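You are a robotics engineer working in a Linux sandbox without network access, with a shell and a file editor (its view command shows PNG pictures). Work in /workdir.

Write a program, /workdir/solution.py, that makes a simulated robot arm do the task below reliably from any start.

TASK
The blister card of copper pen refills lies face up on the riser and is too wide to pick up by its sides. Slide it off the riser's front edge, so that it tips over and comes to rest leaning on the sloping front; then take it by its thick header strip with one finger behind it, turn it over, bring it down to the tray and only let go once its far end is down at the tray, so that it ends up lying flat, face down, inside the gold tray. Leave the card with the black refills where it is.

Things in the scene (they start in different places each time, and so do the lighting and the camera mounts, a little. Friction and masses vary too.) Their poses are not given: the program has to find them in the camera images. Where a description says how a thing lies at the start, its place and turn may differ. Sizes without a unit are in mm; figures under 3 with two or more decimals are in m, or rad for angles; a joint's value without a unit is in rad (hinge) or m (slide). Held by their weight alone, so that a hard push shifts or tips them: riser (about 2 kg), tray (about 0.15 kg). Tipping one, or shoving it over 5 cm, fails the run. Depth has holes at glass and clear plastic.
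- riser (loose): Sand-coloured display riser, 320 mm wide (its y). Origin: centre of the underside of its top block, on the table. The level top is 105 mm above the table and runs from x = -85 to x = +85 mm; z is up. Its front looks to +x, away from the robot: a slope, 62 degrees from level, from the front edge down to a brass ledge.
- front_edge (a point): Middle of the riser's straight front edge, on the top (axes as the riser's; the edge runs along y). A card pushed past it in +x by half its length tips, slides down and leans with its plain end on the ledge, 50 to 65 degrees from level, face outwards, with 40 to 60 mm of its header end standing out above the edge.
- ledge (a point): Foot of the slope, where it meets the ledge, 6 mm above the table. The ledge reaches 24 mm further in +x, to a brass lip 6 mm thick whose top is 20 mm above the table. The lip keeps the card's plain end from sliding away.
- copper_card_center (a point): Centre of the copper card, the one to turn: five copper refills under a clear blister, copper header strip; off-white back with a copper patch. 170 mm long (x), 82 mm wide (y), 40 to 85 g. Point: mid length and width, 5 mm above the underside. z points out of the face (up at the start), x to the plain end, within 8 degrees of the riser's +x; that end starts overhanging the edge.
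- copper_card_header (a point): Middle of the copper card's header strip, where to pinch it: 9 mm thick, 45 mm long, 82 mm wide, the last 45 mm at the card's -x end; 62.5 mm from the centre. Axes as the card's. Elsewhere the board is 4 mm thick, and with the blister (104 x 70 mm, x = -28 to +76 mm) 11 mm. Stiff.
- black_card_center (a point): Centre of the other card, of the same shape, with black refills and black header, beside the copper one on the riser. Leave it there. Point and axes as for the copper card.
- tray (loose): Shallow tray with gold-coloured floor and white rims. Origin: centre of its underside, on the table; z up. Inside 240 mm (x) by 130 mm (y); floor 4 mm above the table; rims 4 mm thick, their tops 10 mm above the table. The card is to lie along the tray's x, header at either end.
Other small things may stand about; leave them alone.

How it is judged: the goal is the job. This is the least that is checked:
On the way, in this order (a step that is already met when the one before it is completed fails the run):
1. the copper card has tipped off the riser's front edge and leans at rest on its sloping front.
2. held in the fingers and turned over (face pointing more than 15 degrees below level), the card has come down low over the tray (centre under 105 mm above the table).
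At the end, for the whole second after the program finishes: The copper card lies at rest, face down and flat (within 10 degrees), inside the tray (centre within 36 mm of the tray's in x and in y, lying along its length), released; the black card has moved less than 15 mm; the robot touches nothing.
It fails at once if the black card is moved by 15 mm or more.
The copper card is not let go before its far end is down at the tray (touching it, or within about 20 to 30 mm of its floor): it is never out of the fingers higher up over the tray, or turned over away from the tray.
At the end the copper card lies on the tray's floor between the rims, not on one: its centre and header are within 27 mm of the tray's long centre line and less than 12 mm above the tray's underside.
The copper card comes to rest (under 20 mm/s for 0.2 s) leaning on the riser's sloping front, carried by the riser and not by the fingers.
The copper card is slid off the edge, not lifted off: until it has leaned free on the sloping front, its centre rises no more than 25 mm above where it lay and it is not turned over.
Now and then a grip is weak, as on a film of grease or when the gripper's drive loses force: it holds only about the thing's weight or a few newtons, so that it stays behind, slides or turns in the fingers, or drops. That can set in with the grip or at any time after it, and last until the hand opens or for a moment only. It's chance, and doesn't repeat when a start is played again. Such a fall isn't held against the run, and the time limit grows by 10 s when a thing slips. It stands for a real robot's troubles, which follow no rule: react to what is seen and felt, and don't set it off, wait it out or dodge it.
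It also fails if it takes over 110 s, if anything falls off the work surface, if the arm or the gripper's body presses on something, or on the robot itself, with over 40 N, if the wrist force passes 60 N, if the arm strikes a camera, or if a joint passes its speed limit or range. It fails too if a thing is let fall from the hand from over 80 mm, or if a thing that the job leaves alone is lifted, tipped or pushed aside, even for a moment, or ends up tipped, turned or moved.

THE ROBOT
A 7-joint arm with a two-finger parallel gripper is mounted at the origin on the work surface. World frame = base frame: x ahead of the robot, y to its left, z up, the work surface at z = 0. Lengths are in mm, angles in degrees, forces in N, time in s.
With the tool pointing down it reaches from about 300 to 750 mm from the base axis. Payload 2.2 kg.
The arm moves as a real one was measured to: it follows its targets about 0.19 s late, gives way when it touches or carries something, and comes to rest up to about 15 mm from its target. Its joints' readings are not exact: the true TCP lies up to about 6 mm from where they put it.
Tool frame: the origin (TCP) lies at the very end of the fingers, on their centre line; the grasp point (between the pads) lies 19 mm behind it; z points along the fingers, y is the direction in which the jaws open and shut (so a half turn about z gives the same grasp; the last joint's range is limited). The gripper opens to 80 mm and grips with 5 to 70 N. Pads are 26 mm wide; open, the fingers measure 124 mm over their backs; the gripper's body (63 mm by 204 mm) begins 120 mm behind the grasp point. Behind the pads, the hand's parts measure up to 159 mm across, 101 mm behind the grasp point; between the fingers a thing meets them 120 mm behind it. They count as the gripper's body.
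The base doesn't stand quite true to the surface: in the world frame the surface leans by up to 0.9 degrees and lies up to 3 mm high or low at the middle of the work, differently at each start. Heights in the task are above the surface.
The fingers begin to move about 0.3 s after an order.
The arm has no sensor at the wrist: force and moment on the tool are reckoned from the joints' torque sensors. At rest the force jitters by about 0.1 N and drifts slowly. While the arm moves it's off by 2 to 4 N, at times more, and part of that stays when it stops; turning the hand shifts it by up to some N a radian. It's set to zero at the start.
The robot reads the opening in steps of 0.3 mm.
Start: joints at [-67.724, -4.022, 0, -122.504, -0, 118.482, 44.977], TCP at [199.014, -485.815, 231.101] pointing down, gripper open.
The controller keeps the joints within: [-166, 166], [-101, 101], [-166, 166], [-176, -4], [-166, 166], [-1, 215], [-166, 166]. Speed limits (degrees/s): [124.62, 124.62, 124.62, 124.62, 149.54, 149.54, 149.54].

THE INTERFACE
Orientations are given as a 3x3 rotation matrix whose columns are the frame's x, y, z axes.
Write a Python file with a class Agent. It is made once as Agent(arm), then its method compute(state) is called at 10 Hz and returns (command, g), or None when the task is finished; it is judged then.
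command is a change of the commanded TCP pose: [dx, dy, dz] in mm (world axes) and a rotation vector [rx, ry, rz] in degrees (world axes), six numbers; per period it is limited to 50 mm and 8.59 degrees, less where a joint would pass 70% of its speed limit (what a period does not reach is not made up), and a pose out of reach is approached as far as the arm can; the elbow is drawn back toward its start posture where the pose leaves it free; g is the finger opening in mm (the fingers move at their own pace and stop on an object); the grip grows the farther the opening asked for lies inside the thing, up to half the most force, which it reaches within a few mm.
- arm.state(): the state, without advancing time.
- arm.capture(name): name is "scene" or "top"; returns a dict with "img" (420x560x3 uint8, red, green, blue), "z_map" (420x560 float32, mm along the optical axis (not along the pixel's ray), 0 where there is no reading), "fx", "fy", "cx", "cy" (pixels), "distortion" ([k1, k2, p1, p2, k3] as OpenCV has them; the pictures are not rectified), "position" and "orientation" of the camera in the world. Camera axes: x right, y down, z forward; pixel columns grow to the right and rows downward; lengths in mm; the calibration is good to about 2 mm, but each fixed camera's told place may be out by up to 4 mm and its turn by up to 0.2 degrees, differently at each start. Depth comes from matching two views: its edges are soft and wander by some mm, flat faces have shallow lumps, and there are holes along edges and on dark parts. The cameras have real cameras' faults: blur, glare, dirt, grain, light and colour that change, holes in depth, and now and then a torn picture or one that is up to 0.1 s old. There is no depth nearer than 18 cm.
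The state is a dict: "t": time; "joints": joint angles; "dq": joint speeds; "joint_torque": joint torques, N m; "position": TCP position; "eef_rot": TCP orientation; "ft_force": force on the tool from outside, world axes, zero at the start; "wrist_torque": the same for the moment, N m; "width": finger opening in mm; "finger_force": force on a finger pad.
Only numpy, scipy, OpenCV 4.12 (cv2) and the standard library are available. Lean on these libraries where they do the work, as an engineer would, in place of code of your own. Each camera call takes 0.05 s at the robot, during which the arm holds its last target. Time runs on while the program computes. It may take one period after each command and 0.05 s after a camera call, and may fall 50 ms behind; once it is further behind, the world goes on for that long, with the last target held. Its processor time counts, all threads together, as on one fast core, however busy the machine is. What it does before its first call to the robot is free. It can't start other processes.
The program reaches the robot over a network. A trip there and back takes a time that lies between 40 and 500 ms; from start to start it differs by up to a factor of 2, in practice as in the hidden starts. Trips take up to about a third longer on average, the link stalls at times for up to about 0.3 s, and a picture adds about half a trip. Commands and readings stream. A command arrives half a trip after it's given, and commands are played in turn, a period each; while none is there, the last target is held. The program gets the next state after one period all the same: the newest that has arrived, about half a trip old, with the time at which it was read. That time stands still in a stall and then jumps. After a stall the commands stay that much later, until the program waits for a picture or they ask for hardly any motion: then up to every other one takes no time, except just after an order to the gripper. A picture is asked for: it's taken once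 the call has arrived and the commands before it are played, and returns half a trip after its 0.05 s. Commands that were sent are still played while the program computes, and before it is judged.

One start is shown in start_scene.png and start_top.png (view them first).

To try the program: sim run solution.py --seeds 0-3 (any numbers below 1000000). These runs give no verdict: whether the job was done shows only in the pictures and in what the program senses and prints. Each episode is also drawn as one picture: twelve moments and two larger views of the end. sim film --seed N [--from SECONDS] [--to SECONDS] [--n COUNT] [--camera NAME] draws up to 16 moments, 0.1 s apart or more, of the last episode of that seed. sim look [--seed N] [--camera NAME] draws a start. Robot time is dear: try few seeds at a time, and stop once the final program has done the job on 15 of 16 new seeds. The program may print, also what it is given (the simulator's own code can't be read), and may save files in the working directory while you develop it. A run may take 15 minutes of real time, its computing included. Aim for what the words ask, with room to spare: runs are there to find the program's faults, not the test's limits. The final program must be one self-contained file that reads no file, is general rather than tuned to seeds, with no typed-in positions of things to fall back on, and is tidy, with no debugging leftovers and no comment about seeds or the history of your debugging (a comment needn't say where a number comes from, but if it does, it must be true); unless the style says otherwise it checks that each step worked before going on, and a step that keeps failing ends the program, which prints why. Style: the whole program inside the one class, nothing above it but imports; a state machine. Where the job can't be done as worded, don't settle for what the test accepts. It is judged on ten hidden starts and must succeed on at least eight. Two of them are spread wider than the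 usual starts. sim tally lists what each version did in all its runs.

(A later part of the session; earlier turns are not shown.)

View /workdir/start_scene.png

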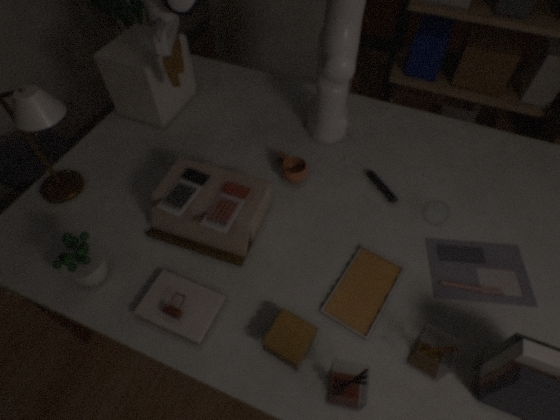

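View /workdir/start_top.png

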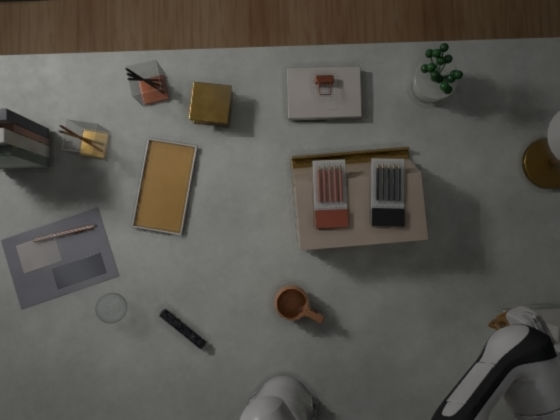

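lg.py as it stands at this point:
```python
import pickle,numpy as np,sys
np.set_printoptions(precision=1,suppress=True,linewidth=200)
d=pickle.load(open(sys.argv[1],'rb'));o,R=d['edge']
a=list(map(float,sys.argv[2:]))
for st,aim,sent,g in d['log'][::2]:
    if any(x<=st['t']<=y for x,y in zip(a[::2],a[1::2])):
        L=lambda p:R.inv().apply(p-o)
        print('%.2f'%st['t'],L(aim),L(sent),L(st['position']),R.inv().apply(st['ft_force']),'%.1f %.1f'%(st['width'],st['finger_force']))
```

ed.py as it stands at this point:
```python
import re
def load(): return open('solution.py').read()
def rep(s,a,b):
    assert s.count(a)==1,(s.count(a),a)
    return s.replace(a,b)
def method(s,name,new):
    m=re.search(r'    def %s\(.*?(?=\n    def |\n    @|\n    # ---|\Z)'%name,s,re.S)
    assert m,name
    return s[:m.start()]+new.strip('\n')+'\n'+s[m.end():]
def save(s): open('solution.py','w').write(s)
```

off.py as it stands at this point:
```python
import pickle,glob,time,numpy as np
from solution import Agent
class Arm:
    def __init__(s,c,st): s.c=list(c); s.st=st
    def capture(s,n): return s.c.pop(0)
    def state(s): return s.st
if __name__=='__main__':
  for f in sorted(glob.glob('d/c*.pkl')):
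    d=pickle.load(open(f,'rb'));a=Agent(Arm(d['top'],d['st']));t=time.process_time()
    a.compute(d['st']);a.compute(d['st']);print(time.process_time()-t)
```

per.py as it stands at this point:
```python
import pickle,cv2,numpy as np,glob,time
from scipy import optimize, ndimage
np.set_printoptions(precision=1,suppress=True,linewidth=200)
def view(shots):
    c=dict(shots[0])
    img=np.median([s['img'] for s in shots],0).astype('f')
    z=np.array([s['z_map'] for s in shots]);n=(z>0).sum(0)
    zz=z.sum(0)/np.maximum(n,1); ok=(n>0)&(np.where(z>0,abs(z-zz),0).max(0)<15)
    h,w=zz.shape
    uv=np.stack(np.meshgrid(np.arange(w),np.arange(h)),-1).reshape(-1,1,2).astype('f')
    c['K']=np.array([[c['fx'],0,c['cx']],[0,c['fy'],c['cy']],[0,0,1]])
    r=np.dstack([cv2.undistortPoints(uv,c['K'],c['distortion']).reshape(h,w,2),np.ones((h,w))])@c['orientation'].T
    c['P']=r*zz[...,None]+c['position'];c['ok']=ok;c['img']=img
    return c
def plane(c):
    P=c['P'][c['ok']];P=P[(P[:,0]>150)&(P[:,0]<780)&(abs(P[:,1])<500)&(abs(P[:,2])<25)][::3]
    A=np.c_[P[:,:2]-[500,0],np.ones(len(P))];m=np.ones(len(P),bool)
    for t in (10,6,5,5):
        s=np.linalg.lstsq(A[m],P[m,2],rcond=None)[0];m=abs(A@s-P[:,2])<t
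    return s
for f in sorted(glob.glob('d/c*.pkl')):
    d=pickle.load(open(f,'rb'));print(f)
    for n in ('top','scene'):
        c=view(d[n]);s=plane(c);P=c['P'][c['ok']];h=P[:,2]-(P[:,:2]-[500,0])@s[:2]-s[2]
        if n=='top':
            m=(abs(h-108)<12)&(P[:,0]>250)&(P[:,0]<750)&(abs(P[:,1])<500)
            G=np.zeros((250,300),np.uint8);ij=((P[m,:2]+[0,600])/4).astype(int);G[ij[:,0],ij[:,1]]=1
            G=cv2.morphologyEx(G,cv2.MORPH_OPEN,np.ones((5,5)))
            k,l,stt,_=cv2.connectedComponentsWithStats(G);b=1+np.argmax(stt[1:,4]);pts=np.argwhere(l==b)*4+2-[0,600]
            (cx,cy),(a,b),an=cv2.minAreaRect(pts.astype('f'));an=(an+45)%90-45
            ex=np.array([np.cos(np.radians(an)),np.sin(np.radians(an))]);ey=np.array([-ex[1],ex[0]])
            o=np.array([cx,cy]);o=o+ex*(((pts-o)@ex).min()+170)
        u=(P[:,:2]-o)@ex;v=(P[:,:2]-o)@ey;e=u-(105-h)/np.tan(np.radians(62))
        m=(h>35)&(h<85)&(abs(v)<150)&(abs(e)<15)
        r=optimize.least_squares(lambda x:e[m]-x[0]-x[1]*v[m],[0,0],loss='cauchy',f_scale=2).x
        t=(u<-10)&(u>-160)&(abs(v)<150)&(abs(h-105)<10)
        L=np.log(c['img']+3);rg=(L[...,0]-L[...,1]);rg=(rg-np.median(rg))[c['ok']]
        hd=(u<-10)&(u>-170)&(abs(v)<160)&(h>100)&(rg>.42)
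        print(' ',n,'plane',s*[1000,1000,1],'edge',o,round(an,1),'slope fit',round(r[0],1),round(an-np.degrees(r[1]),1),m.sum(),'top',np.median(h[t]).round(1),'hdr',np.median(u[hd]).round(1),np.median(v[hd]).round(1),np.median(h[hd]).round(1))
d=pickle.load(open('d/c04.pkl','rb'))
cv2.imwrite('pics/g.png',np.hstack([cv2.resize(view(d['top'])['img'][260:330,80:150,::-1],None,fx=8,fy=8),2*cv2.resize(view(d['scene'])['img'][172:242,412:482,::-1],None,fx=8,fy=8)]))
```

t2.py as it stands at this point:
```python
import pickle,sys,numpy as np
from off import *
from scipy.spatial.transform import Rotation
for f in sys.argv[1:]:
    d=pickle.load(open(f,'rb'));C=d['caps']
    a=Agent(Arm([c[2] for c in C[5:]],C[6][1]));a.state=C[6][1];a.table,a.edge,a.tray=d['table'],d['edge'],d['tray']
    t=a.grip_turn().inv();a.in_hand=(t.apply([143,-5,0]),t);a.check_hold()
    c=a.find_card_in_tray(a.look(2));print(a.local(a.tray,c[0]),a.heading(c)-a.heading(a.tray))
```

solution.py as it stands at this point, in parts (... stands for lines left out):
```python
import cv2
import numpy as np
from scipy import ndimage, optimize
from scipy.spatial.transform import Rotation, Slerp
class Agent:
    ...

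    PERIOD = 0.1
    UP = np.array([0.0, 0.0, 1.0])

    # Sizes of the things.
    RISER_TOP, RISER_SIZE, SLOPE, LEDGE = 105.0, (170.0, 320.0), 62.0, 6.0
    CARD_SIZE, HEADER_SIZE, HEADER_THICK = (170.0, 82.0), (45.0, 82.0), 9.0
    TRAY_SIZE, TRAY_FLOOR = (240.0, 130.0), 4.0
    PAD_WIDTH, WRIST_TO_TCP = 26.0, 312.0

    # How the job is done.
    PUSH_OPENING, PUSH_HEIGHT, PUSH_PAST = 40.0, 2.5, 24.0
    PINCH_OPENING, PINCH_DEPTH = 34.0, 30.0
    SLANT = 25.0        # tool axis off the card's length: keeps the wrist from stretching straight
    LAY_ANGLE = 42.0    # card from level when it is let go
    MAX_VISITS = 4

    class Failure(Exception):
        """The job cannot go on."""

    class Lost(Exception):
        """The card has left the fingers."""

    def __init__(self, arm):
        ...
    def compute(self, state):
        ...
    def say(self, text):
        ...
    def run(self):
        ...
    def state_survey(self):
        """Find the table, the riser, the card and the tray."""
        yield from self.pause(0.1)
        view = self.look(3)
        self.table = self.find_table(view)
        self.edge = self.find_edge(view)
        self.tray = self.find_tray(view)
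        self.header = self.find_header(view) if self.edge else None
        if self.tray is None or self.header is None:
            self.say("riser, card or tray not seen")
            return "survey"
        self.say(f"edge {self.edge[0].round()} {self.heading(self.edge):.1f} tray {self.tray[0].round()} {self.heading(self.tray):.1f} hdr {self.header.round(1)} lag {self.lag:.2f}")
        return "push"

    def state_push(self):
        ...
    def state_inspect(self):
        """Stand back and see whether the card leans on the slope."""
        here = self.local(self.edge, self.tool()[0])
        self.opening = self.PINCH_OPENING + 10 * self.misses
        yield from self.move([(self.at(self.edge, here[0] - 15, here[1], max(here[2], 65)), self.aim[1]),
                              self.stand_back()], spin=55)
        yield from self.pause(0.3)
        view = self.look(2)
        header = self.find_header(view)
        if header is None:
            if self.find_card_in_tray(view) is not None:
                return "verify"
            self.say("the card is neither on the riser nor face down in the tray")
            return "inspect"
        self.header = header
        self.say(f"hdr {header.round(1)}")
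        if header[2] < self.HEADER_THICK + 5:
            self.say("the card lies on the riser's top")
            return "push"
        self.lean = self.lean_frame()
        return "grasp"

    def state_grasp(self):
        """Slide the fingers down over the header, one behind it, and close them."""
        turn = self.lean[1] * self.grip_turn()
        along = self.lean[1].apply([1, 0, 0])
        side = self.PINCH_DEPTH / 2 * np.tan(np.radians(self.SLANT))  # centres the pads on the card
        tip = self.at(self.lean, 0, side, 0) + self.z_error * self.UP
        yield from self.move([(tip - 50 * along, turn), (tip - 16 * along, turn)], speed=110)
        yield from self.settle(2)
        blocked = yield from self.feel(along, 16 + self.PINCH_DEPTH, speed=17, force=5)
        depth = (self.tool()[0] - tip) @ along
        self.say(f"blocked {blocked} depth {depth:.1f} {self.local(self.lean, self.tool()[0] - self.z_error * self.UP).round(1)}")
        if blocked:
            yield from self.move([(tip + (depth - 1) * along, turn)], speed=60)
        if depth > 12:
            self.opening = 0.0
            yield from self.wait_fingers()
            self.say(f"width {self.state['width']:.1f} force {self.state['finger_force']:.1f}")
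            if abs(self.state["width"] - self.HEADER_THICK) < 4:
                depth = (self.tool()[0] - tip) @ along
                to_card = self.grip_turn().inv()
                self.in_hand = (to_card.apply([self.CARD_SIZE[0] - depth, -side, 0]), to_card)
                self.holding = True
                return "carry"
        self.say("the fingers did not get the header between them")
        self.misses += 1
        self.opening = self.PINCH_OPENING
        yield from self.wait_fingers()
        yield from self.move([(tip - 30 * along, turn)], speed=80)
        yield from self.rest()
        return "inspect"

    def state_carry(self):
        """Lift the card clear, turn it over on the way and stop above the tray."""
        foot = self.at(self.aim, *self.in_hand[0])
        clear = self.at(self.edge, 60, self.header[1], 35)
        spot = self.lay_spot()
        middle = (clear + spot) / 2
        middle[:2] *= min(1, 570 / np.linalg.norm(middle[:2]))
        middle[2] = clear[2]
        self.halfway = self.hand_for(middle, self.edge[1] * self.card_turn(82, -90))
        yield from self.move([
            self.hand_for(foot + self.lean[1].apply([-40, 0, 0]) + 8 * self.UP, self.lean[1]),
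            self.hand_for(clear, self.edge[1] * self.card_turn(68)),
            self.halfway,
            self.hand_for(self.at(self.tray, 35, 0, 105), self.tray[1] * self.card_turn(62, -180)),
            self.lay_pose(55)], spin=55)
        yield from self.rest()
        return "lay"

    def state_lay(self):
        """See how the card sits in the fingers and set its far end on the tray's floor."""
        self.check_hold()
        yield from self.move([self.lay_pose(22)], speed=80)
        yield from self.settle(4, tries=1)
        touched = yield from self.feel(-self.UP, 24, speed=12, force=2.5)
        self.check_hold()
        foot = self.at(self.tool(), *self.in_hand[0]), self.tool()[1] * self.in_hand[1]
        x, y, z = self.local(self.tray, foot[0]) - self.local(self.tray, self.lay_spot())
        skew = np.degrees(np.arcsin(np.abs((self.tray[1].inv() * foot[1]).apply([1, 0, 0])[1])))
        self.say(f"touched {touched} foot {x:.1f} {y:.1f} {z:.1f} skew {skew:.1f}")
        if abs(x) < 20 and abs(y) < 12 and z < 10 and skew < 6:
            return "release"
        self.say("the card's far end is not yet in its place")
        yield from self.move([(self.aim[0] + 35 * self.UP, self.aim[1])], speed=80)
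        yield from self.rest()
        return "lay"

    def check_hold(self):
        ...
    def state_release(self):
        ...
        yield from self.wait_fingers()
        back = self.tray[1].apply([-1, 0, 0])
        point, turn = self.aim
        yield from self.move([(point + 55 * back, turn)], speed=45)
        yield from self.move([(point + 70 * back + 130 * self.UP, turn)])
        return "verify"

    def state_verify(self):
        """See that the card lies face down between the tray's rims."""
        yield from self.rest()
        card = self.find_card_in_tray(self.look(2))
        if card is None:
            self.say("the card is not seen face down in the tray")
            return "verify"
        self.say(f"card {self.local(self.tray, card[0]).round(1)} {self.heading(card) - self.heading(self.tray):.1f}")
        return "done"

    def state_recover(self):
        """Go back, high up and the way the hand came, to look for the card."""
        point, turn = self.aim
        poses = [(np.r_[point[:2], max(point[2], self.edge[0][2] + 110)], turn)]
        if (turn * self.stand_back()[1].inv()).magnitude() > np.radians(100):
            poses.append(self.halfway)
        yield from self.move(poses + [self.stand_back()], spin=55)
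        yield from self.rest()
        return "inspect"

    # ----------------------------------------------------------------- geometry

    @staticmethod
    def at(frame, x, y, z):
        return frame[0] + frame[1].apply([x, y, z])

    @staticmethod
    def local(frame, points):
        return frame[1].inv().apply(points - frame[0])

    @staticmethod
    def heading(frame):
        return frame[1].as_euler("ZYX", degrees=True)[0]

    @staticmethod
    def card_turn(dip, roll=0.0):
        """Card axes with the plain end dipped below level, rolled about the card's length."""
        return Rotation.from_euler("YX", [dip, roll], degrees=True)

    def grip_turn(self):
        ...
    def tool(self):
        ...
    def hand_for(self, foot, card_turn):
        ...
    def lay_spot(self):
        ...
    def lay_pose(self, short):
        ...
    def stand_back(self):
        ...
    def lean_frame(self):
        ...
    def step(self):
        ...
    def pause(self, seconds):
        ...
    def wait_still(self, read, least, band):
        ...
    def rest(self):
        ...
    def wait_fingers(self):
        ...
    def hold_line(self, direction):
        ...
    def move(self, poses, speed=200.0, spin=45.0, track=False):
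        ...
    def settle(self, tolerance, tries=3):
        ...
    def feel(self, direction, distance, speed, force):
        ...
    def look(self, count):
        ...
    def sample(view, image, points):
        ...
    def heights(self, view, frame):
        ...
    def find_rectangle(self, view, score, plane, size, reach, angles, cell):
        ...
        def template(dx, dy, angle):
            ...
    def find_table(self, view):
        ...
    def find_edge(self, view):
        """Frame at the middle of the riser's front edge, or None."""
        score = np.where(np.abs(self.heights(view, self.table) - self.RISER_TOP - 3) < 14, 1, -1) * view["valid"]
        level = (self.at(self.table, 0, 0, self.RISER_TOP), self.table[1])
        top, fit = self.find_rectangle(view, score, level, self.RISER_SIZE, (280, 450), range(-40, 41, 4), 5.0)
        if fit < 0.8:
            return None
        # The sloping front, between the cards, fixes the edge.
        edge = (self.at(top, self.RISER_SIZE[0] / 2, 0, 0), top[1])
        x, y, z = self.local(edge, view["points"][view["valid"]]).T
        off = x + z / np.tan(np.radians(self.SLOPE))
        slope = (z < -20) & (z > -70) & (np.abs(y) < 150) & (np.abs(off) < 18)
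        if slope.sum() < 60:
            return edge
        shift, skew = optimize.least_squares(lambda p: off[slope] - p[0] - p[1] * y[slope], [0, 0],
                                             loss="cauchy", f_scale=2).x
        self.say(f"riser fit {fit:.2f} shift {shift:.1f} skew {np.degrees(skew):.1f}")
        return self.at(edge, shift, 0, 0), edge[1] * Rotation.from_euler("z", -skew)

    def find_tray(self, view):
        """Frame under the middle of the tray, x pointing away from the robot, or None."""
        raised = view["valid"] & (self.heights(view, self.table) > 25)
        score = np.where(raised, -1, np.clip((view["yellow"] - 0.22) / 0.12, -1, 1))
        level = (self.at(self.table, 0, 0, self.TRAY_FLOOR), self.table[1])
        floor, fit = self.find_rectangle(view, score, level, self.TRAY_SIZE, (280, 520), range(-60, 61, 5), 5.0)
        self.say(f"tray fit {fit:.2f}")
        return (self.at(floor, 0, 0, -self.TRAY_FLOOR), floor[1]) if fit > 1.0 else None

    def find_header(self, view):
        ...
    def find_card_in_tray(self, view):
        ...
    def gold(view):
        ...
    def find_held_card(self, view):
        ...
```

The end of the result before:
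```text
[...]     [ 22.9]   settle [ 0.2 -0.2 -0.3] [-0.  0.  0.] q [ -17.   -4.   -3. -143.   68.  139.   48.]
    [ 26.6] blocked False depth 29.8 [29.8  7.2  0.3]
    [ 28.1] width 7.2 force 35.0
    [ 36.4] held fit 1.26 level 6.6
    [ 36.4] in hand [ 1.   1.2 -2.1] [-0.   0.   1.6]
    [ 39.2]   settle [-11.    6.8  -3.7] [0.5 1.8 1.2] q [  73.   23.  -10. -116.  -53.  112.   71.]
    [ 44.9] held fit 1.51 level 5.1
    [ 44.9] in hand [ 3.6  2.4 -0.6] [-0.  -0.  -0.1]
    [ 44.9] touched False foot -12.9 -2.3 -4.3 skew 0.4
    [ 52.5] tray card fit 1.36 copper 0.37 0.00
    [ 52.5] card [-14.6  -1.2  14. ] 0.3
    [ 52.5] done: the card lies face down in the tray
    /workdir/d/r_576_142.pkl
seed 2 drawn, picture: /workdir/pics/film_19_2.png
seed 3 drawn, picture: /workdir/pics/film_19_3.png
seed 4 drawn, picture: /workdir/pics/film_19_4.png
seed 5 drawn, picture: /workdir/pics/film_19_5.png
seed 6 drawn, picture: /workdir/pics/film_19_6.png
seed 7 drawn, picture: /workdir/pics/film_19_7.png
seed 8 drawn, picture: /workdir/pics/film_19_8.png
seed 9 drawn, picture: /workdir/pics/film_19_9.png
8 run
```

```bash
cd /workdir; cat > v5.py <<'E'
import pickle,cv2,numpy as np,sys
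cols=[]
for f in sys.argv[1:]:
    d=pickle.load(open(f,'rb'));r=[]
    for k,fr,z in ((0,'edge',5),(3,'edge',5),(-1,'tray',10)):
        c=d['caps'][k][2];o,R=d[fr]
        xs=np.arange(160,-180,-1.);ys=np.arange(180,-180,-1.)
        P=o+np.stack(np.broadcast_arrays(xs[:,None],ys,z),-1)@R.as_matrix().T
        q=(P-c['position'])@c['orientation']
        im=cv2.remap(c['img'],(q[...,0]/q[...,2]*c['fx']+c['cx']).astype('f'),(q[...,1]/q[...,2]*c['fy']+c['cy']).astype('f'),cv2.INTER_CUBIC)[...,::-1]
        r.append(np.clip(im*(130/np.median(c['img'])),0,255).astype('uint8'))
    cols.append(np.vstack(r))
cv2.imwrite('pics/f.png',np.hstack(cols))
E
python3 v5.py d/r_611_117.pkl d/r_609_147.pkl d/r_595_245.pkl d/r_534_260.pkl d/r_583_57.pkl; python3 lg.py d/r_611_117.pkl 8 15;python3 lg.py d/r_534_260.pkl 9 16 23 28.5
```

View /workdir/pics/f.png

```text
8.11 [-156.  -61.   -8.] [-155.5  -65.    -8. ] [-155.6  -61.2    1. ] [-0.9  1.4  3.1] 39.9 1.2
8.31 [-156.   -61.1  -10. ] [-155.5  -65.   -10. ] [-155.6  -61.2    0.9] [-1.5  1.6  4.3] 39.9 1.8
8.50 [-156.   -61.1  -12. ] [-155.6  -65.   -12. ] [-155.6  -61.2    0.7] [-1.6  1.6  5.8] 39.9 2.5
8.68 [-155.9  -61.    -9. ] [-155.6  -64.9   -8.9] [-155.5  -61.2    0.5] [-2.1  1.6  7.2] 39.9 3.3
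8.89 [-155.9  -60.9   -2.9] [-155.5  -64.8   -2.9] [-155.5  -61.2    0.4] [-2.7  1.8  8.9] 39.9 4.1
9.11 [-155.8  -60.8    2.1] [-155.4  -64.6    2.1] [-155.5  -61.2    0.4] [-2.8  1.8  9.2] 39.9 4.3
9.29 [-155.4  -60.7    3.1] [-155.   -64.6    3.4] [-155.4  -61.2    0.5] [-2.7  1.6  7.9] 39.9 3.7
9.51 [-153.2  -60.7    3.1] [-152.8  -64.5    3.9] [-155.3  -61.2    0.8] [-2.6  1.3  5.1] 39.9 2.2
9.62 [-149.4  -60.7    3.1] [-149.   -64.4    4.4] [-155.3  -61.2    0.9] [-2.5  1.2  4.3] 39.9 1.8
9.90 [-145.   -60.7    3.1] [-144.7  -64.3    4.9] [-155.2  -61.2    0.9] [-2.5  0.9  4. ] 39.9 1.7
10.10 [-140.7  -60.7    3.1] [-140.4  -64.2    5.3] [-154.9  -61.1    1.1] [-1.3  0.4  1.7] 39.9 0.9
10.30 [-136.4  -60.7    3.1] [-136.   -64.2    5.5] [-152.2  -60.2    2.9] [-0.1  0.  -0.9] 39.9 0.0
10.50 [-132.1  -60.7    3.1] [-131.7  -64.4    5.2] [-148.   -59.7    4.8] [-1.  -0.2 -1.5] 39.9 0.0
10.71 [-127.8  -60.7    3.1] [-127.4  -64.6    4.8] [-143.9  -59.9    4.9] [-0.1  0.6 -0.8] 39.9 0.2
10.89 [-123.5  -60.7    3.1] [-123.1  -64.7    4.5] [-139.7  -60.2    4.8] [-0.6 -0.6 -0.9] 39.9 0.2
11.10 [-119.2  -60.7    3.1] [-118.8  -64.8    4.1] [-134.8  -60.6    4.6] [-0.1 -0.7 -0.4] 39.9 0.2
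11.31 [-114.9  -60.7    3.1] [-114.5  -64.8    3.9] [-130.   -60.9    4.2] [-0.6 -0.4  0.8] 39.9 0.2
11.51 [-110.6  -60.7    3.1] [-110.2  -64.7    3.7] [-125.4  -61.1    3.7] [-0.9 -1.1  0.5] 39.9 0.2
11.71 [-106.3  -60.7    3.1] [-105.9  -64.6    3.7] [-120.7  -61.2    3.2] [-0.8 -1.1  0.2] 39.9 0.2
11.90 [-102.   -60.7    3.1] [-101.6  -64.5    3.7] [-116.4  -61.2    2.9] [-0.2 -0.4  1. ] 39.9 0.2
12.11 [-97.7 -60.7   3.1] [-97.3 -64.4   3.8] [-111.9  -61.2    2.8] [ 0.1 -0.3  0.3] 39.9 0.2
12.31 [-93.4 -60.7   3.1] [-93.  -64.3   3.8] [-107.6  -61.2    2.8] [ 0.6 -0.2 -0.1] 39.9 0.2
12.51 [-89.1 -60.7   3.1] [-88.7 -64.2   3.9] [-103.3  -61.1    2.9] [ 0.6 -0.3  0. ] 39.9 0.2
12.72 [-84.8 -60.7   3.1] [-84.4 -64.2   3.9] [-98.9 -60.8   2.9] [-0.2 -0.8  0.4] 39.9 0.2
12.90 [-80.5 -60.7   3.1] [-80.1 -64.2   4. ] [-95.  -60.5   2.9] [-1.  -0.7  0.3] 39.9 0.2
13.11 [-76.6 -60.7   3.1] [-76.2 -64.3   4. ] [-90.5 -60.3   2.9] [-0.5 -0.8  0.3] 39.9 0.2
13.32 [-74.4 -60.7   3.1] [-74.  -64.4   4. ] [-86.  -60.2   3. ] [-1.3 -0.2  0.4] 39.9 0.1
13.50 [-74.  -60.7   3.1] [-73.6 -64.5   4.1] [-82.  -60.2   3.1] [-1.8 -0.7  0.8] 39.9 0.1
13.72 [-74.  -60.7   3.1] [-73.6 -64.5   4.1] [-77.5 -60.3   3. ] [-0.5  0.  -0.3] 39.9 0.0
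13.90 [-74.  -60.7   3.1] [-73.6 -64.5   4.1] [-75.6 -60.5   2.6] [ 0.3  0.2 -0.6] 39.9 0.0
14.11 [-74.  -60.7   3.1] [-73.6 -64.5   4.1] [-75.  -60.7   2.4] [ 0.2  0.4 -0.9] 39.9 0.0
14.30 [-74.  -60.7   3.1] [-73.6 -64.5   4.1] [-75.  -60.7   2.4] [ 0.3  0.4 -0.8] 39.9 0.0
14.51 [-76.9 -60.7  14.5] [-76.6 -64.5  15.4] [-75.  -60.7   2.5] [ 0.2  0.4 -1. ] 39.9 0.0
14.71 [-83.8 -60.7  41. ] [-83.4 -64.5  42. ] [-75.  -60.8   2.5] [ 0.3  0.6 -1. ] 39.9 0.0
14.91 [-89.8 -62.9  66.3] [-89.4 -66.7  67.3] [-75.  -60.9   3.4] [ 0.2  0.5 -1.5] 39.9 0.0
9.17 [-162.3   76.3   -9. ] [-162.2   73.    -9. ] [-162.    75.9    2.1] [-1.3 -3.6  4.7] 39.9 1.6
9.38 [-162.3   76.3   -9. ] [-162.2   73.    -9. ] [-161.9   75.9    1.9] [-1.7 -3.6  6.5] 39.9 2.4
9.58 [-162.3   76.4   -4.3] [-162.2   73.1   -4.2] [-161.9   75.9    1.7] [-2.7 -3.4  8.4] 39.9 3.3
9.78 [-162.3   76.6    1.5] [-162.2   73.3    1.5] [-161.8   75.9    1.5] [-2.9 -3.1 10.2] 39.9 4.2
9.97 [-162.3   76.7    4.4] [-162.2   73.4    4.4] [-161.8   75.9    1.5] [-2.9 -3.2 10. ] 39.9 4.2
10.18 [-161.    76.7    4.4] [-160.9   73.5    4.7] [-161.7   75.9    1.7] [-2.7 -3.   8.6] 39.9 3.4
10.37 [-158.    76.7    4.4] [-157.9   73.5    5. ] [-161.6   75.8    1.9] [-2.1 -3.4  5.8] 39.9 2.2
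10.58 [-153.7   76.7    4.4] [-153.6   73.5    5. ] [-161.5   75.8    2.1] [-1.8 -3.5  4.7] 39.9 1.7
10.78 [-149.4   76.7    4.4] [-149.3   73.5    5. ] [-161.5   75.9    2.1] [-1.9 -3.9  4.8] 39.9 1.7
10.98 [-145.1   76.7    4.4] [-145.    73.6    5.1] [-160.7   76.1    2.6] [-0.3 -4.   1.8] 39.9 0.2
11.18 [-140.8   76.7    4.4] [-140.7   73.5    5.3] [-158.    77.3    4. ] [-0.1 -4.1  0.2] 39.9 0.0
11.38 [-136.4   76.7    4.4] [-136.3   73.3    5.2] [-154.1   77.7    4.9] [ 0.3 -3.8 -0.7] 39.9 0.0
11.58 [-132.1   76.7    4.4] [-132.    73.1    5.1] [-149.6   77.6    5. ] [-0.  -3.2 -0.4] 39.9 0.0
11.78 [-127.8   76.7    4.4] [-127.7   73.     5. ] [-145.5   77.5    4.9] [-2.1 -3.6  0.1] 39.9 0.2
11.97 [-123.5   76.7    4.4] [-123.4   72.8    4.9] [-141.2   77.2    4.9] [-2.1 -3.1  0.7] 39.9 0.1
12.18 [-119.2   76.7    4.4] [-119.1   72.7    4.8] [-136.5   77.     4.8] [-1.6 -3.6 -0.4] 39.9 0.1
12.38 [-114.9   76.7    4.4] [-114.8   72.7    4.7] [-132.    76.8    4.6] [-1.9 -3.7 -0.2] 39.9 0.1
12.57 [-110.6   76.7    4.4] [-110.5   72.7    4.7] [-127.7   76.7    4.4] [-2.6 -3.9 -0.3] 39.9 0.1
12.78 [-106.3   76.7    4.4] [-106.2   72.7    4.7] [-123.2   76.6    4.3] [-3.1 -4.1  0.8] 39.9 0.1
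12.98 [-102.    76.7    4.4] [-101.9   72.7    4.7] [-118.4   76.4    4.1] [-2.4 -3.8  0.9] 39.9 0.1
13.18 [-97.7  76.7   4.4] [-97.6  72.8   4.8] [-113.9   76.3    4. ] [-2.5 -4.5 -0.3] 39.9 0.1
13.38 [-93.4  76.7   4.4] [-93.3  72.9   4.9] [-109.2   76.2    3.9] [-1.7 -5.  -0.8] 39.9 0.1
13.58 [-89.1  76.7   4.4] [-89.   73.    4.9] [-104.6   76.2    3.9] [-2.2 -4.7 -1.2] 39.9 0.1
13.78 [-84.8  76.7   4.4] [-84.7  73.1   5.1] [-100.1   76.2    3.8] [-1.4 -4.7 -1.3] 39.9 0.1
13.98 [-80.5  76.7   4.4] [-80.4  73.2   5.2] [-95.3  76.3   3.8] [-1.5 -4.8  0.2] 39.9 0.1
14.18 [-76.6  76.7   4.4] [-76.5  73.2   5.3] [-91.   76.4   3.8] [-1.7 -4.4  0. ] 39.9 0.1
14.36 [-74.4  76.7   4.4] [-74.3  73.3   5.4] [-87.3  76.5   3.9] [-1.6 -4.3 -0.7] 39.9 0.1
14.58 [-74.   76.7   4.4] [-73.9  73.3   5.4] [-82.5  76.6   4.1] [-2.3 -3.8 -0.9] 39.9 0.1
14.78 [-74.   76.7   4.4] [-73.9  73.3   5.4] [-78.7  76.7   4.2] [-2.7 -4.6 -0. ] 39.9 0.1
14.97 [-74.   76.7   4.4] [-73.9  73.3   5.4] [-75.8  76.8   4. ] [-2.9 -4.   1. ] 39.9 0.0
15.18 [-74.   76.7   4.4] [-73.9  73.3   5.4] [-74.8  76.9   3.7] [-3.1 -4.1  1. ] 39.9 0.0
15.38 [-75.   76.7   8.1] [-74.9  73.3   9.2] [-74.7  76.8   3.7] [-3.5 -4.2  0.9] 39.9 0.0
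15.58 [-79.9  76.7  27. ] [-79.8  73.3  28.1] [-74.7  76.8   3.7] [-3.5 -4.1  1. ] 39.9 0.0
15.78 [-88.7  76.8  61. ] [-88.6  73.4  62.1] [-74.7  76.8   3.7] [-3.4 -4.2  0.9] 39.9 0.0
15.98 [-89.2  71.5  68.2] [-89.1  68.1  69.2] [-74.8  76.7   5. ] [-3.4 -4.1  0.6] 39.9 0.0
23.03 [-34.5  95.2  49.1] [-25.4  91.3  51.1] [-36.5  95.5  52. ] [-1.7 -3.4  0.5] 34.1 0.0
23.24 [-32.4  95.2  46.5] [-23.3  91.3  48.5] [-36.4  95.7  52. ] [-1.7 -3.5  0.4] 34.1 0.0
23.43 [-30.4  95.2  44. ] [-21.4  91.2  45.9] [-36.   95.8  51.8] [-1.7 -3.4  0.7] 34.1 0.0
23.63 [-28.4  95.2  41.4] [-19.4  91.   43.2] [-34.6  96.   50. ] [-2.3 -3.7  0.4] 34.1 0.0
23.84 [-26.3  95.2  38.8] [-17.4  90.9  40.6] [-32.6  96.   47.2] [-1.9 -5.5  0.5] 34.1 0.0
24.01 [-24.3  95.2  36.2] [-15.4  90.7  38. ] [-31.   95.9  44.9] [-2.3 -5.   0.5] 34.1 0.0
24.23 [-22.3  95.2  33.6] [-13.4  90.6  35.4] [-28.8  95.8  42.1] [-2.7 -5.5  0.7] 34.1 0.0
24.43 [-20.2  95.2  31.1] [-11.4  90.5  32.8] [-26.7  95.8  39.6] [-3.  -5.1  0.3] 34.1 0.0
24.64 [-18.2  95.2  28.5] [-9.4 90.4 30.2] [-24.5  95.7  36.8] [-3.3 -5.3 -0.5] 34.1 0.0
24.83 [-16.1  95.2  25.9] [-7.4 90.3 27.6] [-22.5  95.8  34.3] [-2.5 -5.2 -0.9] 34.1 0.0
25.03 [-14.1  95.2  23.3] [-5.4 90.1 25. ] [-20.4  95.9  31.8] [-2.3 -4.9 -0.6] 34.1 0.0
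25.23 [-12.1  95.2  20.7] [-3.4 90.  22.4] [-18.3  96.   29.2] [-1.4 -5.5 -1. ] 34.1 0.0
25.43 [-10.   95.2  18.2] [-1.4 89.8 19.7] [-16.2  96.1  26.6] [-2.2 -5.  -0.7] 34.1 0.0
25.64 [-8.  95.2 15.6] [ 0.5 89.7 17.1] [-14.   96.2  23.8] [-2.4 -4.9 -0. ] 34.1 0.0
25.83 [-8.  95.2 15.6] [ 0.5 89.4 17.1] [-12.   96.3  21.3] [-2.9 -4.7  0.2] 34.1 0.0
26.03 [-8.  95.2 15.6] [ 0.4 89.2 17. ] [-10.   96.3  18.7] [-2.4 -4.3 -0.1] 34.1 0.0
26.24 [-8.  95.2 15.6] [ 0.3 89.  16.9] [-8.1 96.  18. ] [-2.6 -4.1  0.7] 34.1 0.6
26.43 [-8.  95.2 15.6] [ 0.1 89.  16.8] [-7.7 95.9 18. ] [-2.7 -4.   0.8] 34.1 0.7
26.64 [-8.  95.2 15.6] [ 0.1 89.  16.8] [-7.7 95.8 18. ] [-2.7 -3.7  0.7] 34.1 0.7
26.82 [-8.  95.2 15.6] [ 0.1 89.  16.8] [-7.7 95.8 18. ] [-2.8 -3.7  1. ] 34.1 0.7
27.04 [-8.  95.2 15.6] [ 0.1 89.  16.8] [-7.7 95.8 18. ] [-2.5 -4.   0.4] 33.2 0.4
27.23 [-8.  95.2 15.6] [ 0.1 89.  16.8] [-7.5 95.2 17.2] [ 0.6 -2.4  4.2] 17.6 3.7
27.43 [-8.  95.2 15.6] [ 0.1 89.  16.8] [-4.  95.  19.9] [-4.8 -3.4  4. ] 7.8 35.0
27.63 [-10.1  95.2  18.9] [-2.  89.  20.1] [-4.  95.  19.9] [-4.8 -3.4  3.7] 7.8 35.0
27.84 [-20.5  95.3  35.5] [-12.4  89.   36.7] [-4.  95.  19.9] [-4.7 -3.5  3. ] 7.8 35.0
28.03 [-28.6  95.3  66.6] [-20.5  89.1  67.8] [-4. 95. 20.] [-4.5 -3.4  2.7] 7.8 34.9
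28.23 [-15.2  95.3 103.6] [ -7.1  89.  104.8] [-3.9 94.8 20.1] [-3.3 -3.  -0.8] 7.8 34.9
28.43 [ -1.8  95.2 140.6] [  6.3  89.  141.8] [-8.3 89.8 25.9] [-2.6 -4.1 -1.6] 7.2 35.0
```

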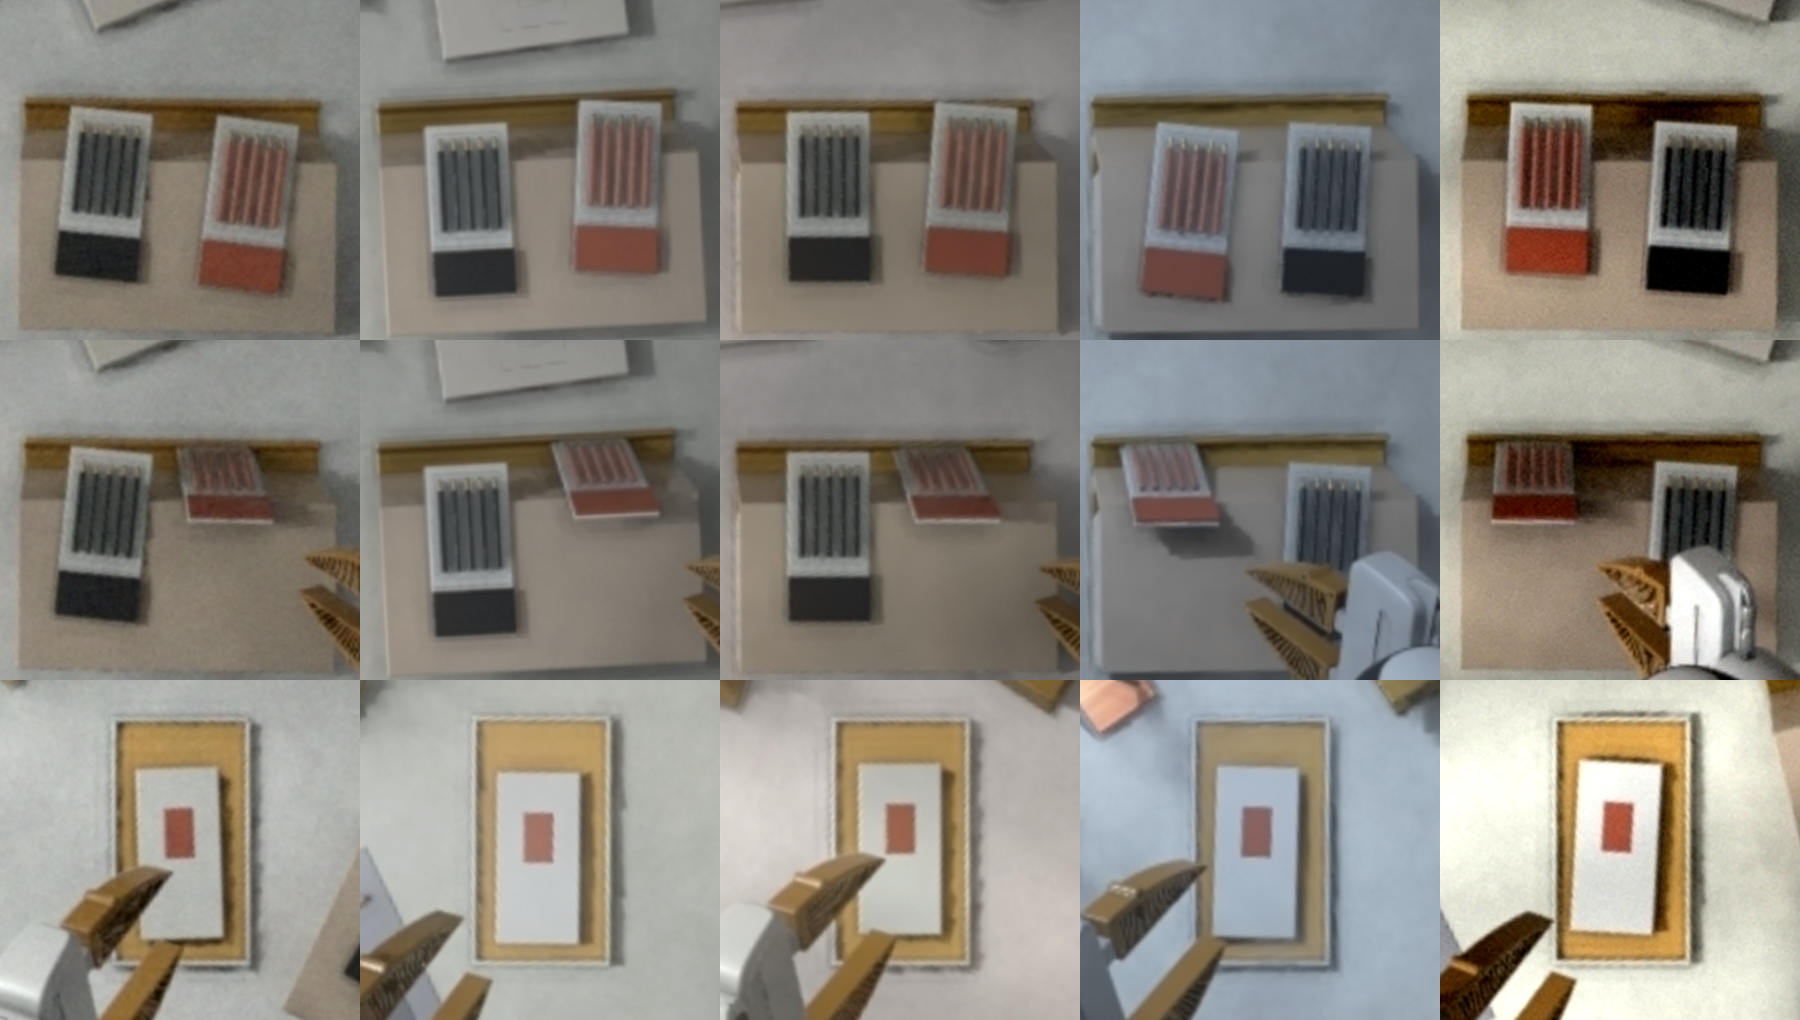

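```bash
cd /workdir; cat > t3.py <<'E'
import pickle,glob,numpy as np,cv2
exec(open('per.py').read().split('def plane')[0])
G=np.zeros((500,900))
for f in sorted(glob.glob('d/c*.pkl')):
    d=pickle.load(open(f,'rb'))
    for n in ('top','scene'):
        c=view(d[n]);P=c['P'][c['ok']];i=((1000-P[:,0])/2).astype(int);j=((900-P[:,1])/2).astype(int);m=(i>=0)&(i<500)&(j>=0)&(j<900)
        np.maximum.at(G,(i[m],j[m]),P[m,2])
im=cv2.applyColorMap(np.clip(G*255/500,0,255).astype('uint8'),cv2.COLORMAP_TURBO)
im[::50]=200;im[:,::50]=200
cv2.imwrite('pics/g.png',cv2.resize(im,None,fx=1.5,fy=1.5))
E
python3 t3.py
python3 - <<'E'
from ed import *
s=load()
s=rep(s,'''                return "carry"
        self.say("the fingers did''','''                return "lift"
        self.say("the fingers did''')
s=rep(s,'''    def state_carry(self):
        """Lift the card clear, turn it over on the way and stop above the tray."""
        foot = self.at(self.aim, *self.in_hand[0])
        clear = self.at(self.edge, 60, self.header[1], 35)
''','''    def state_lift(self):
        """Draw the card up the slope; if it has not come along firmly, leave it leaning."""
        point, turn = self.aim
        yield from self.move([(point + self.lean[1].apply([-55, 0, 5]), turn)], speed=80)
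        yield from self.rest()
        if self.state["finger_force"] > self.FIRM_GRIP:
            return "carry"
        self.say("the grip is weak: setting the card back")
        yield from self.move([(point, turn)], speed=80)
        yield from self.rest()
        yield from self.let_go_of_leaning_card()
        return "inspect"

    def let_go_of_leaning_card(self):
        self.holding = False
        self.opening = self.PINCH_OPENING
        yield from self.wait_fingers()
        yield from self.move([(self.aim[0] + self.lean[1].apply([-60, 0, 0]), self.aim[1])], speed=80)
        yield from self.rest()

    def state_carry(self):
        """Take the card clear of the riser, turn it over on the way and stop above the tray."""
        clear = self.at(self.edge, 45, self.header[1], 45)
''')
s=rep(s,'''        self.opening = self.PINCH_OPENING
        yield from self.wait_fingers()
        yield from self.move([(tip - 30 * along, turn)], speed=80)
        yield from self.rest()
''','''        yield from self.let_go_of_leaning_card()
''')
s=rep(s,'''            self.hand_for(foot + self.lean[1].apply([-40, 0, 0]) + 8 * self.UP, self.lean[1]),
''','')
s=rep(s,"self.card_turn(68)","self.card_turn(62)")
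s=rep(s,"    MAX_VISITS = 4\n","    FIRM_GRIP = 15.0\n    MAX_VISITS = 4\n")
s=rep(s,'''        yield from self.move([self.lay_pose(22)], speed=80)
''','''        point, turn = self.lay_pose(0)
        yield from self.move([(point + 16 * self.UP, turn)], speed=80)
''')
s=rep(s,"and z < 10 and","and z < 8 and")
s=method(s,'state_verify','''
    def state_verify(self):
        """See that the card lies face down between the tray's rims."""
        yield from self.rest()
        view = self.look(2)
        self.tray = self.find_tray(view, self.tray, (30, 30), range(-10, 11, 5), 0.6) or self.tray
        self.card = self.find_card_at_tray(view)
        if self.card is None:
            self.say("the card is not seen face down at the tray")
            return "verify"
        corners = np.array([[1, 1, 0], [1, -1, 0], [-1, 1, 0], [-1, -1, 0]]) * [*self.CARD_SIZE, 0] / 2
        corners = self.local(self.tray, self.card[0] + self.card[1].apply(corners))[:, :2]
        room = (np.array(self.TRAY_SIZE) / 2 - np.abs(corners)).min()
        self.say(f"card {self.local(self.tray, self.card[0]).round(1)} {self.heading(self.card) - self.heading(self.tray):.1f}")
        self.say(f"the card is {room:.0f} mm clear of the rims")
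        return "done" if room > 0 else "nudge"

    def state_nudge(self):
        """Press lightly on a card that lies on a rim and draw it to the tray's middle."""
        point, turn = self.aim
        down = self.card[1] * self.card_turn(0, 180)
        self.opening = self.PUSH_OPENING
        above = self.at(self.card, 0, 0, self.edge[0][2] + 70)
        yield from self.move([(above, down), (self.at(self.card, 0, 0, 25), down)])
        yield from self.settle(4)
        if (yield from self.feel(-self.UP, 40, speed=10, force=3)):
            press = self.local(self.tray, self.tool()[0])[2] - 5
            yield from self.move([(self.at(self.card, 0, 0, press - self.local(self.tray, self.card[0])[2]), down)])
            yield from self.move([(self.at(self.tray, 0, 0, press), self.tray[1] * self.card_turn(0, 180))],
                                 speed=25, spin=15)
            yield from self.rest()
        yield from self.move([(self.aim[0] + 40 * self.UP, self.aim[1]), (above, down), (point, turn)])
        return "verify"
''')
s=rep(s,"self.find_card_in_tray(view) is not None","self.find_card_at_tray(view) is not None")
s=rep(s,"self.tray = self.find_tray(view)\n","self.tray = self.find_tray(view, self.table, (280, 520), range(-60, 61, 5), 1.0)\n")
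s=method(s,'find_tray','''
    def find_tray(self, view, near, reach, angles, least_fit):
        """Frame under the middle of the tray, x pointing away from the robot, or None."""
        raised = view["valid"] & (self.heights(view, self.table) > 25)
        level = (self.at(near, 0, 0, self.TRAY_FLOOR), near[1])
        floor, fit = self.find_rectangle(view, np.where(raised, -1, self.gold(view)), level,
                                         self.TRAY_SIZE, reach, angles, 5.0)
        self.say(f"tray fit {fit:.2f}")
        return (self.at(floor, 0, 0, -self.TRAY_FLOOR), floor[1]) if fit > least_fit else None
''')
s=method(s,'find_card_in_tray','''
    def find_card_at_tray(self, view):
        """Frame on the back of the card if it lies face down on the tray, or None."""
        level = (self.at(self.tray, 0, 0, self.TRAY_FLOOR + 11), self.tray[1])
        low = ~(view["valid"] & (self.heights(view, self.tray) > 40))
        copper = np.clip((view["red"] - view["yellow"] / 2 - 0.15) / 0.08, -1, 1)
        patch, fit = self.find_rectangle(view, copper * low, level, self.PATCH_SIZE, (110, 70), range(-60, 61, 5), 3.0)
        self.say(f"patch fit {fit:.2f}")
        if fit < 1.3:
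            return None
        card, fit = self.find_rectangle(view, -self.gold(view) * low, patch, self.CARD_SIZE, (30, 3), (-5, 0, 5), 3.0)
        self.say(f"tray card fit {fit:.2f} {self.local(card, patch[0]).round(1)}")
        return card if fit > 0.5 else None
''')
s=rep(s,"    TRAY_SIZE, TRAY_FLOOR","    PATCH_SIZE = (50.0, 30.0)   # the copper patch on the card's back\n    TRAY_SIZE, TRAY_FLOOR")
a=s.index("        if slope.sum() < 60:");b=s.index("    def find_tray")
s=s[:a]+'''        shift = np.median(off[slope]) if slope.sum() > 60 else 0.0
        self.say(f"riser fit {fit:.2f} shift {shift:.1f}")
        return self.at(edge, shift, 0, 0), edge[1]

'''+s[b:]
s=rep(s,"fixes the edge.","tells how far forward the edge is.")
save(s)
E
cat > t2.py <<'E'
import pickle,sys,numpy as np
from off import *
for f in sys.argv[1:]:
    d=pickle.load(open(f,'rb'));C=d['caps']
    a=Agent(Arm([c[2] for c in C[:3]+C[-2:]],C[-1][1]));a.state=C[-1][1];o=[];a.say=o.append
    a.compute(a.state);a.compute(a.state);a.rest=lambda:iter(())
    t=a.tray
    list(a.state_verify());print(f,o[1:5],'\n   ',o[6:],a.local(t,a.tray[0]).round(1))
E
python3 t2.py d/r_*.pkl
```

View /workdir/pics/g.png

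```text
d/r_508_194.pkl ['riser fit 1.49 shift -3.3', 'tray fit 1.88', 'header peak 0.54 px 538', 'edge [ 508. -194.  105.] -4.6 tray [521. 318.   6.] 20.1 hdr [-93.7 -79.1   9. ] lag 0.45'] 
    ['tray fit 0.84', 'patch fit 1.67', 'tray card fit 1.50 [20.   0.3 -0. ]', 'card [-15.8   2.2  15. ] 1.2', 'the card is 18 mm clear of the rims'] [ 1.5 -0.1 -0. ]
d/r_526_119.pkl ['riser fit 1.49 shift -4.0', 'tray fit 1.88', 'header peak 0.56 px 510', 'edge [ 526. -119.  109.] -1.5 tray [681. 180.   2.] -18.0 hdr [-87.6  77.2  10.2] lag 0.45'] 
    ['tray fit 0.88', 'patch fit 1.71', 'tray card fit 1.71 [20.6  0.5 -0. ]', 'card [-12.5   3.8  15. ] -4.9', 'the card is 13 mm clear of the rims'] [-0.4 -0.2  0. ]
d/r_534_260.pkl ['riser fit 1.50 shift -2.0', 'tray fit 1.82', 'header peak 0.52 px 513', 'edge [ 534. -260.  101.] -4.4 tray [677. 247.   3.] -4.6 hdr [-114.    76.8    9.1] lag 0.45'] 
    ['tray fit 0.70', 'patch fit 1.65', 'tray card fit 1.04 [17.8  1.5  0. ]', 'card [-11.    2.1  15. ] -2.5', 'the card is 18 mm clear of the rims'] [ 0.4  0.1 -0. ]
d/r_561_181.pkl ['riser fit 1.48 shift -3.2', 'tray fit 1.87', 'header peak 0.49 px 523', 'edge [ 562. -181.  104.] -8.2 tray [388. 339.   5.] 14.3 hdr [-100.7  -70.5    8.6] lag 0.45'] 
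    ['tray fit 0.81', 'patch fit 1.68', 'tray card fit 1.27 [20.6  1.9  0. ]', 'card [ 9.3 -0.8 15. ] -3.5', 'the card is 18 mm clear of the rims'] [-2.3  2.4  0. ]
d/r_576_142.pkl ['riser fit 1.48 shift -3.9', 'tray fit 1.84', 'header peak 0.50 px 509', 'edge [ 577. -142.  107.] 4.9 tray [460. 385.   1.] -7.1 hdr [-95.3  66.7   7. ] lag 0.45'] 
    ['tray fit 0.82', 'patch fit 1.63', 'tray card fit 1.36 [18.6  2.1  0. ]', 'card [-15.1  -0.8  15. ] 0.4', 'the card is 20 mm clear of the rims'] [ 1.7 -1.3  0. ]
d/r_576_211.pkl ['riser fit 1.51 shift -5.5', 'tray fit 1.87', 'header peak 0.61 px 507', 'edge [ 576. -211.  102.] 7.4 tray [633. 248.  -2.] -14.5 hdr [-99.4 -77.7   8.8] lag 0.45'] 
    ['tray fit 0.77', 'patch fit 1.64', 'tray card fit 1.55 [19.8  0.6 -0. ]', 'card [15.   2.2 15. ] 0.9', 'the card is 19 mm clear of the rims'] [ 1.  -0.1 -0. ]
d/r_583_57.pkl ['riser fit 1.49 shift -4.2', 'tray fit 1.85', 'header peak 0.91 px 511', 'edge [583. -57. 107.] 4.7 tray [501. 278.   3.] -9.9 hdr [-91.3  70.9   8.7] lag 0.45'] 
    ['tray fit 0.86', 'patch fit 1.68', 'tray card fit 1.72 [20.4  0.6 -0. ]', 'card [-9.3  5.  15. ] -3.3', 'the card is 14 mm clear of the rims'] [ 2.4 -2.  -0. ]
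d/r_595_245.pkl ['riser fit 1.51 shift -1.5', 'tray fit 1.88', 'header peak 0.50 px 485', 'edge [ 595. -245.  106.] -7.3 tray [615. 204.  -1.] 18.5 hdr [-93.1 -65.9   8.5] lag 0.45'] 
    ['tray fit 0.79', 'patch fit 1.54', 'tray card fit 1.56 [20.5 -0.5 -0. ]', 'card [-12.   2.  15.] -0.0', 'the card is 22 mm clear of the rims'] [ 2.5 -2.5  0. ]
d/r_609_147.pkl ['riser fit 1.51 shift -0.8', 'tray fit 1.87', 'header peak 0.52 px 490', 'edge [ 612. -147.  101.] 1.1 tray [517. 318.  -4.] -8.7 hdr [-96.2 -71.9   8.4] lag 0.45'] 
    ['tray fit 0.80', 'patch fit 1.62', 'tray card fit 1.22 [20.   1.1 -0. ]', 'card [-19.9   2.1  15. ] -0.5', 'the card is 15 mm clear of the rims'] [ 2.4 -2.3  0. ]
d/r_611_117.pkl ['riser fit 1.49 shift -2.2', 'tray fit 1.88', 'header peak 0.62 px 491', 'edge [ 611. -117.  106.] -7.4 tray [595. 219.   4.] 18.7 hdr [-106.5  -62.9    8.7] lag 0.45'] 
    ['tray fit 0.80', 'patch fit 1.69', 'tray card fit 1.56 [19.8  0.5  0. ]', 'card [-16.3   2.1  15. ] 2.0', 'the card is 17 mm clear of the rims'] [ 2.5 -2.3  0. ]
```

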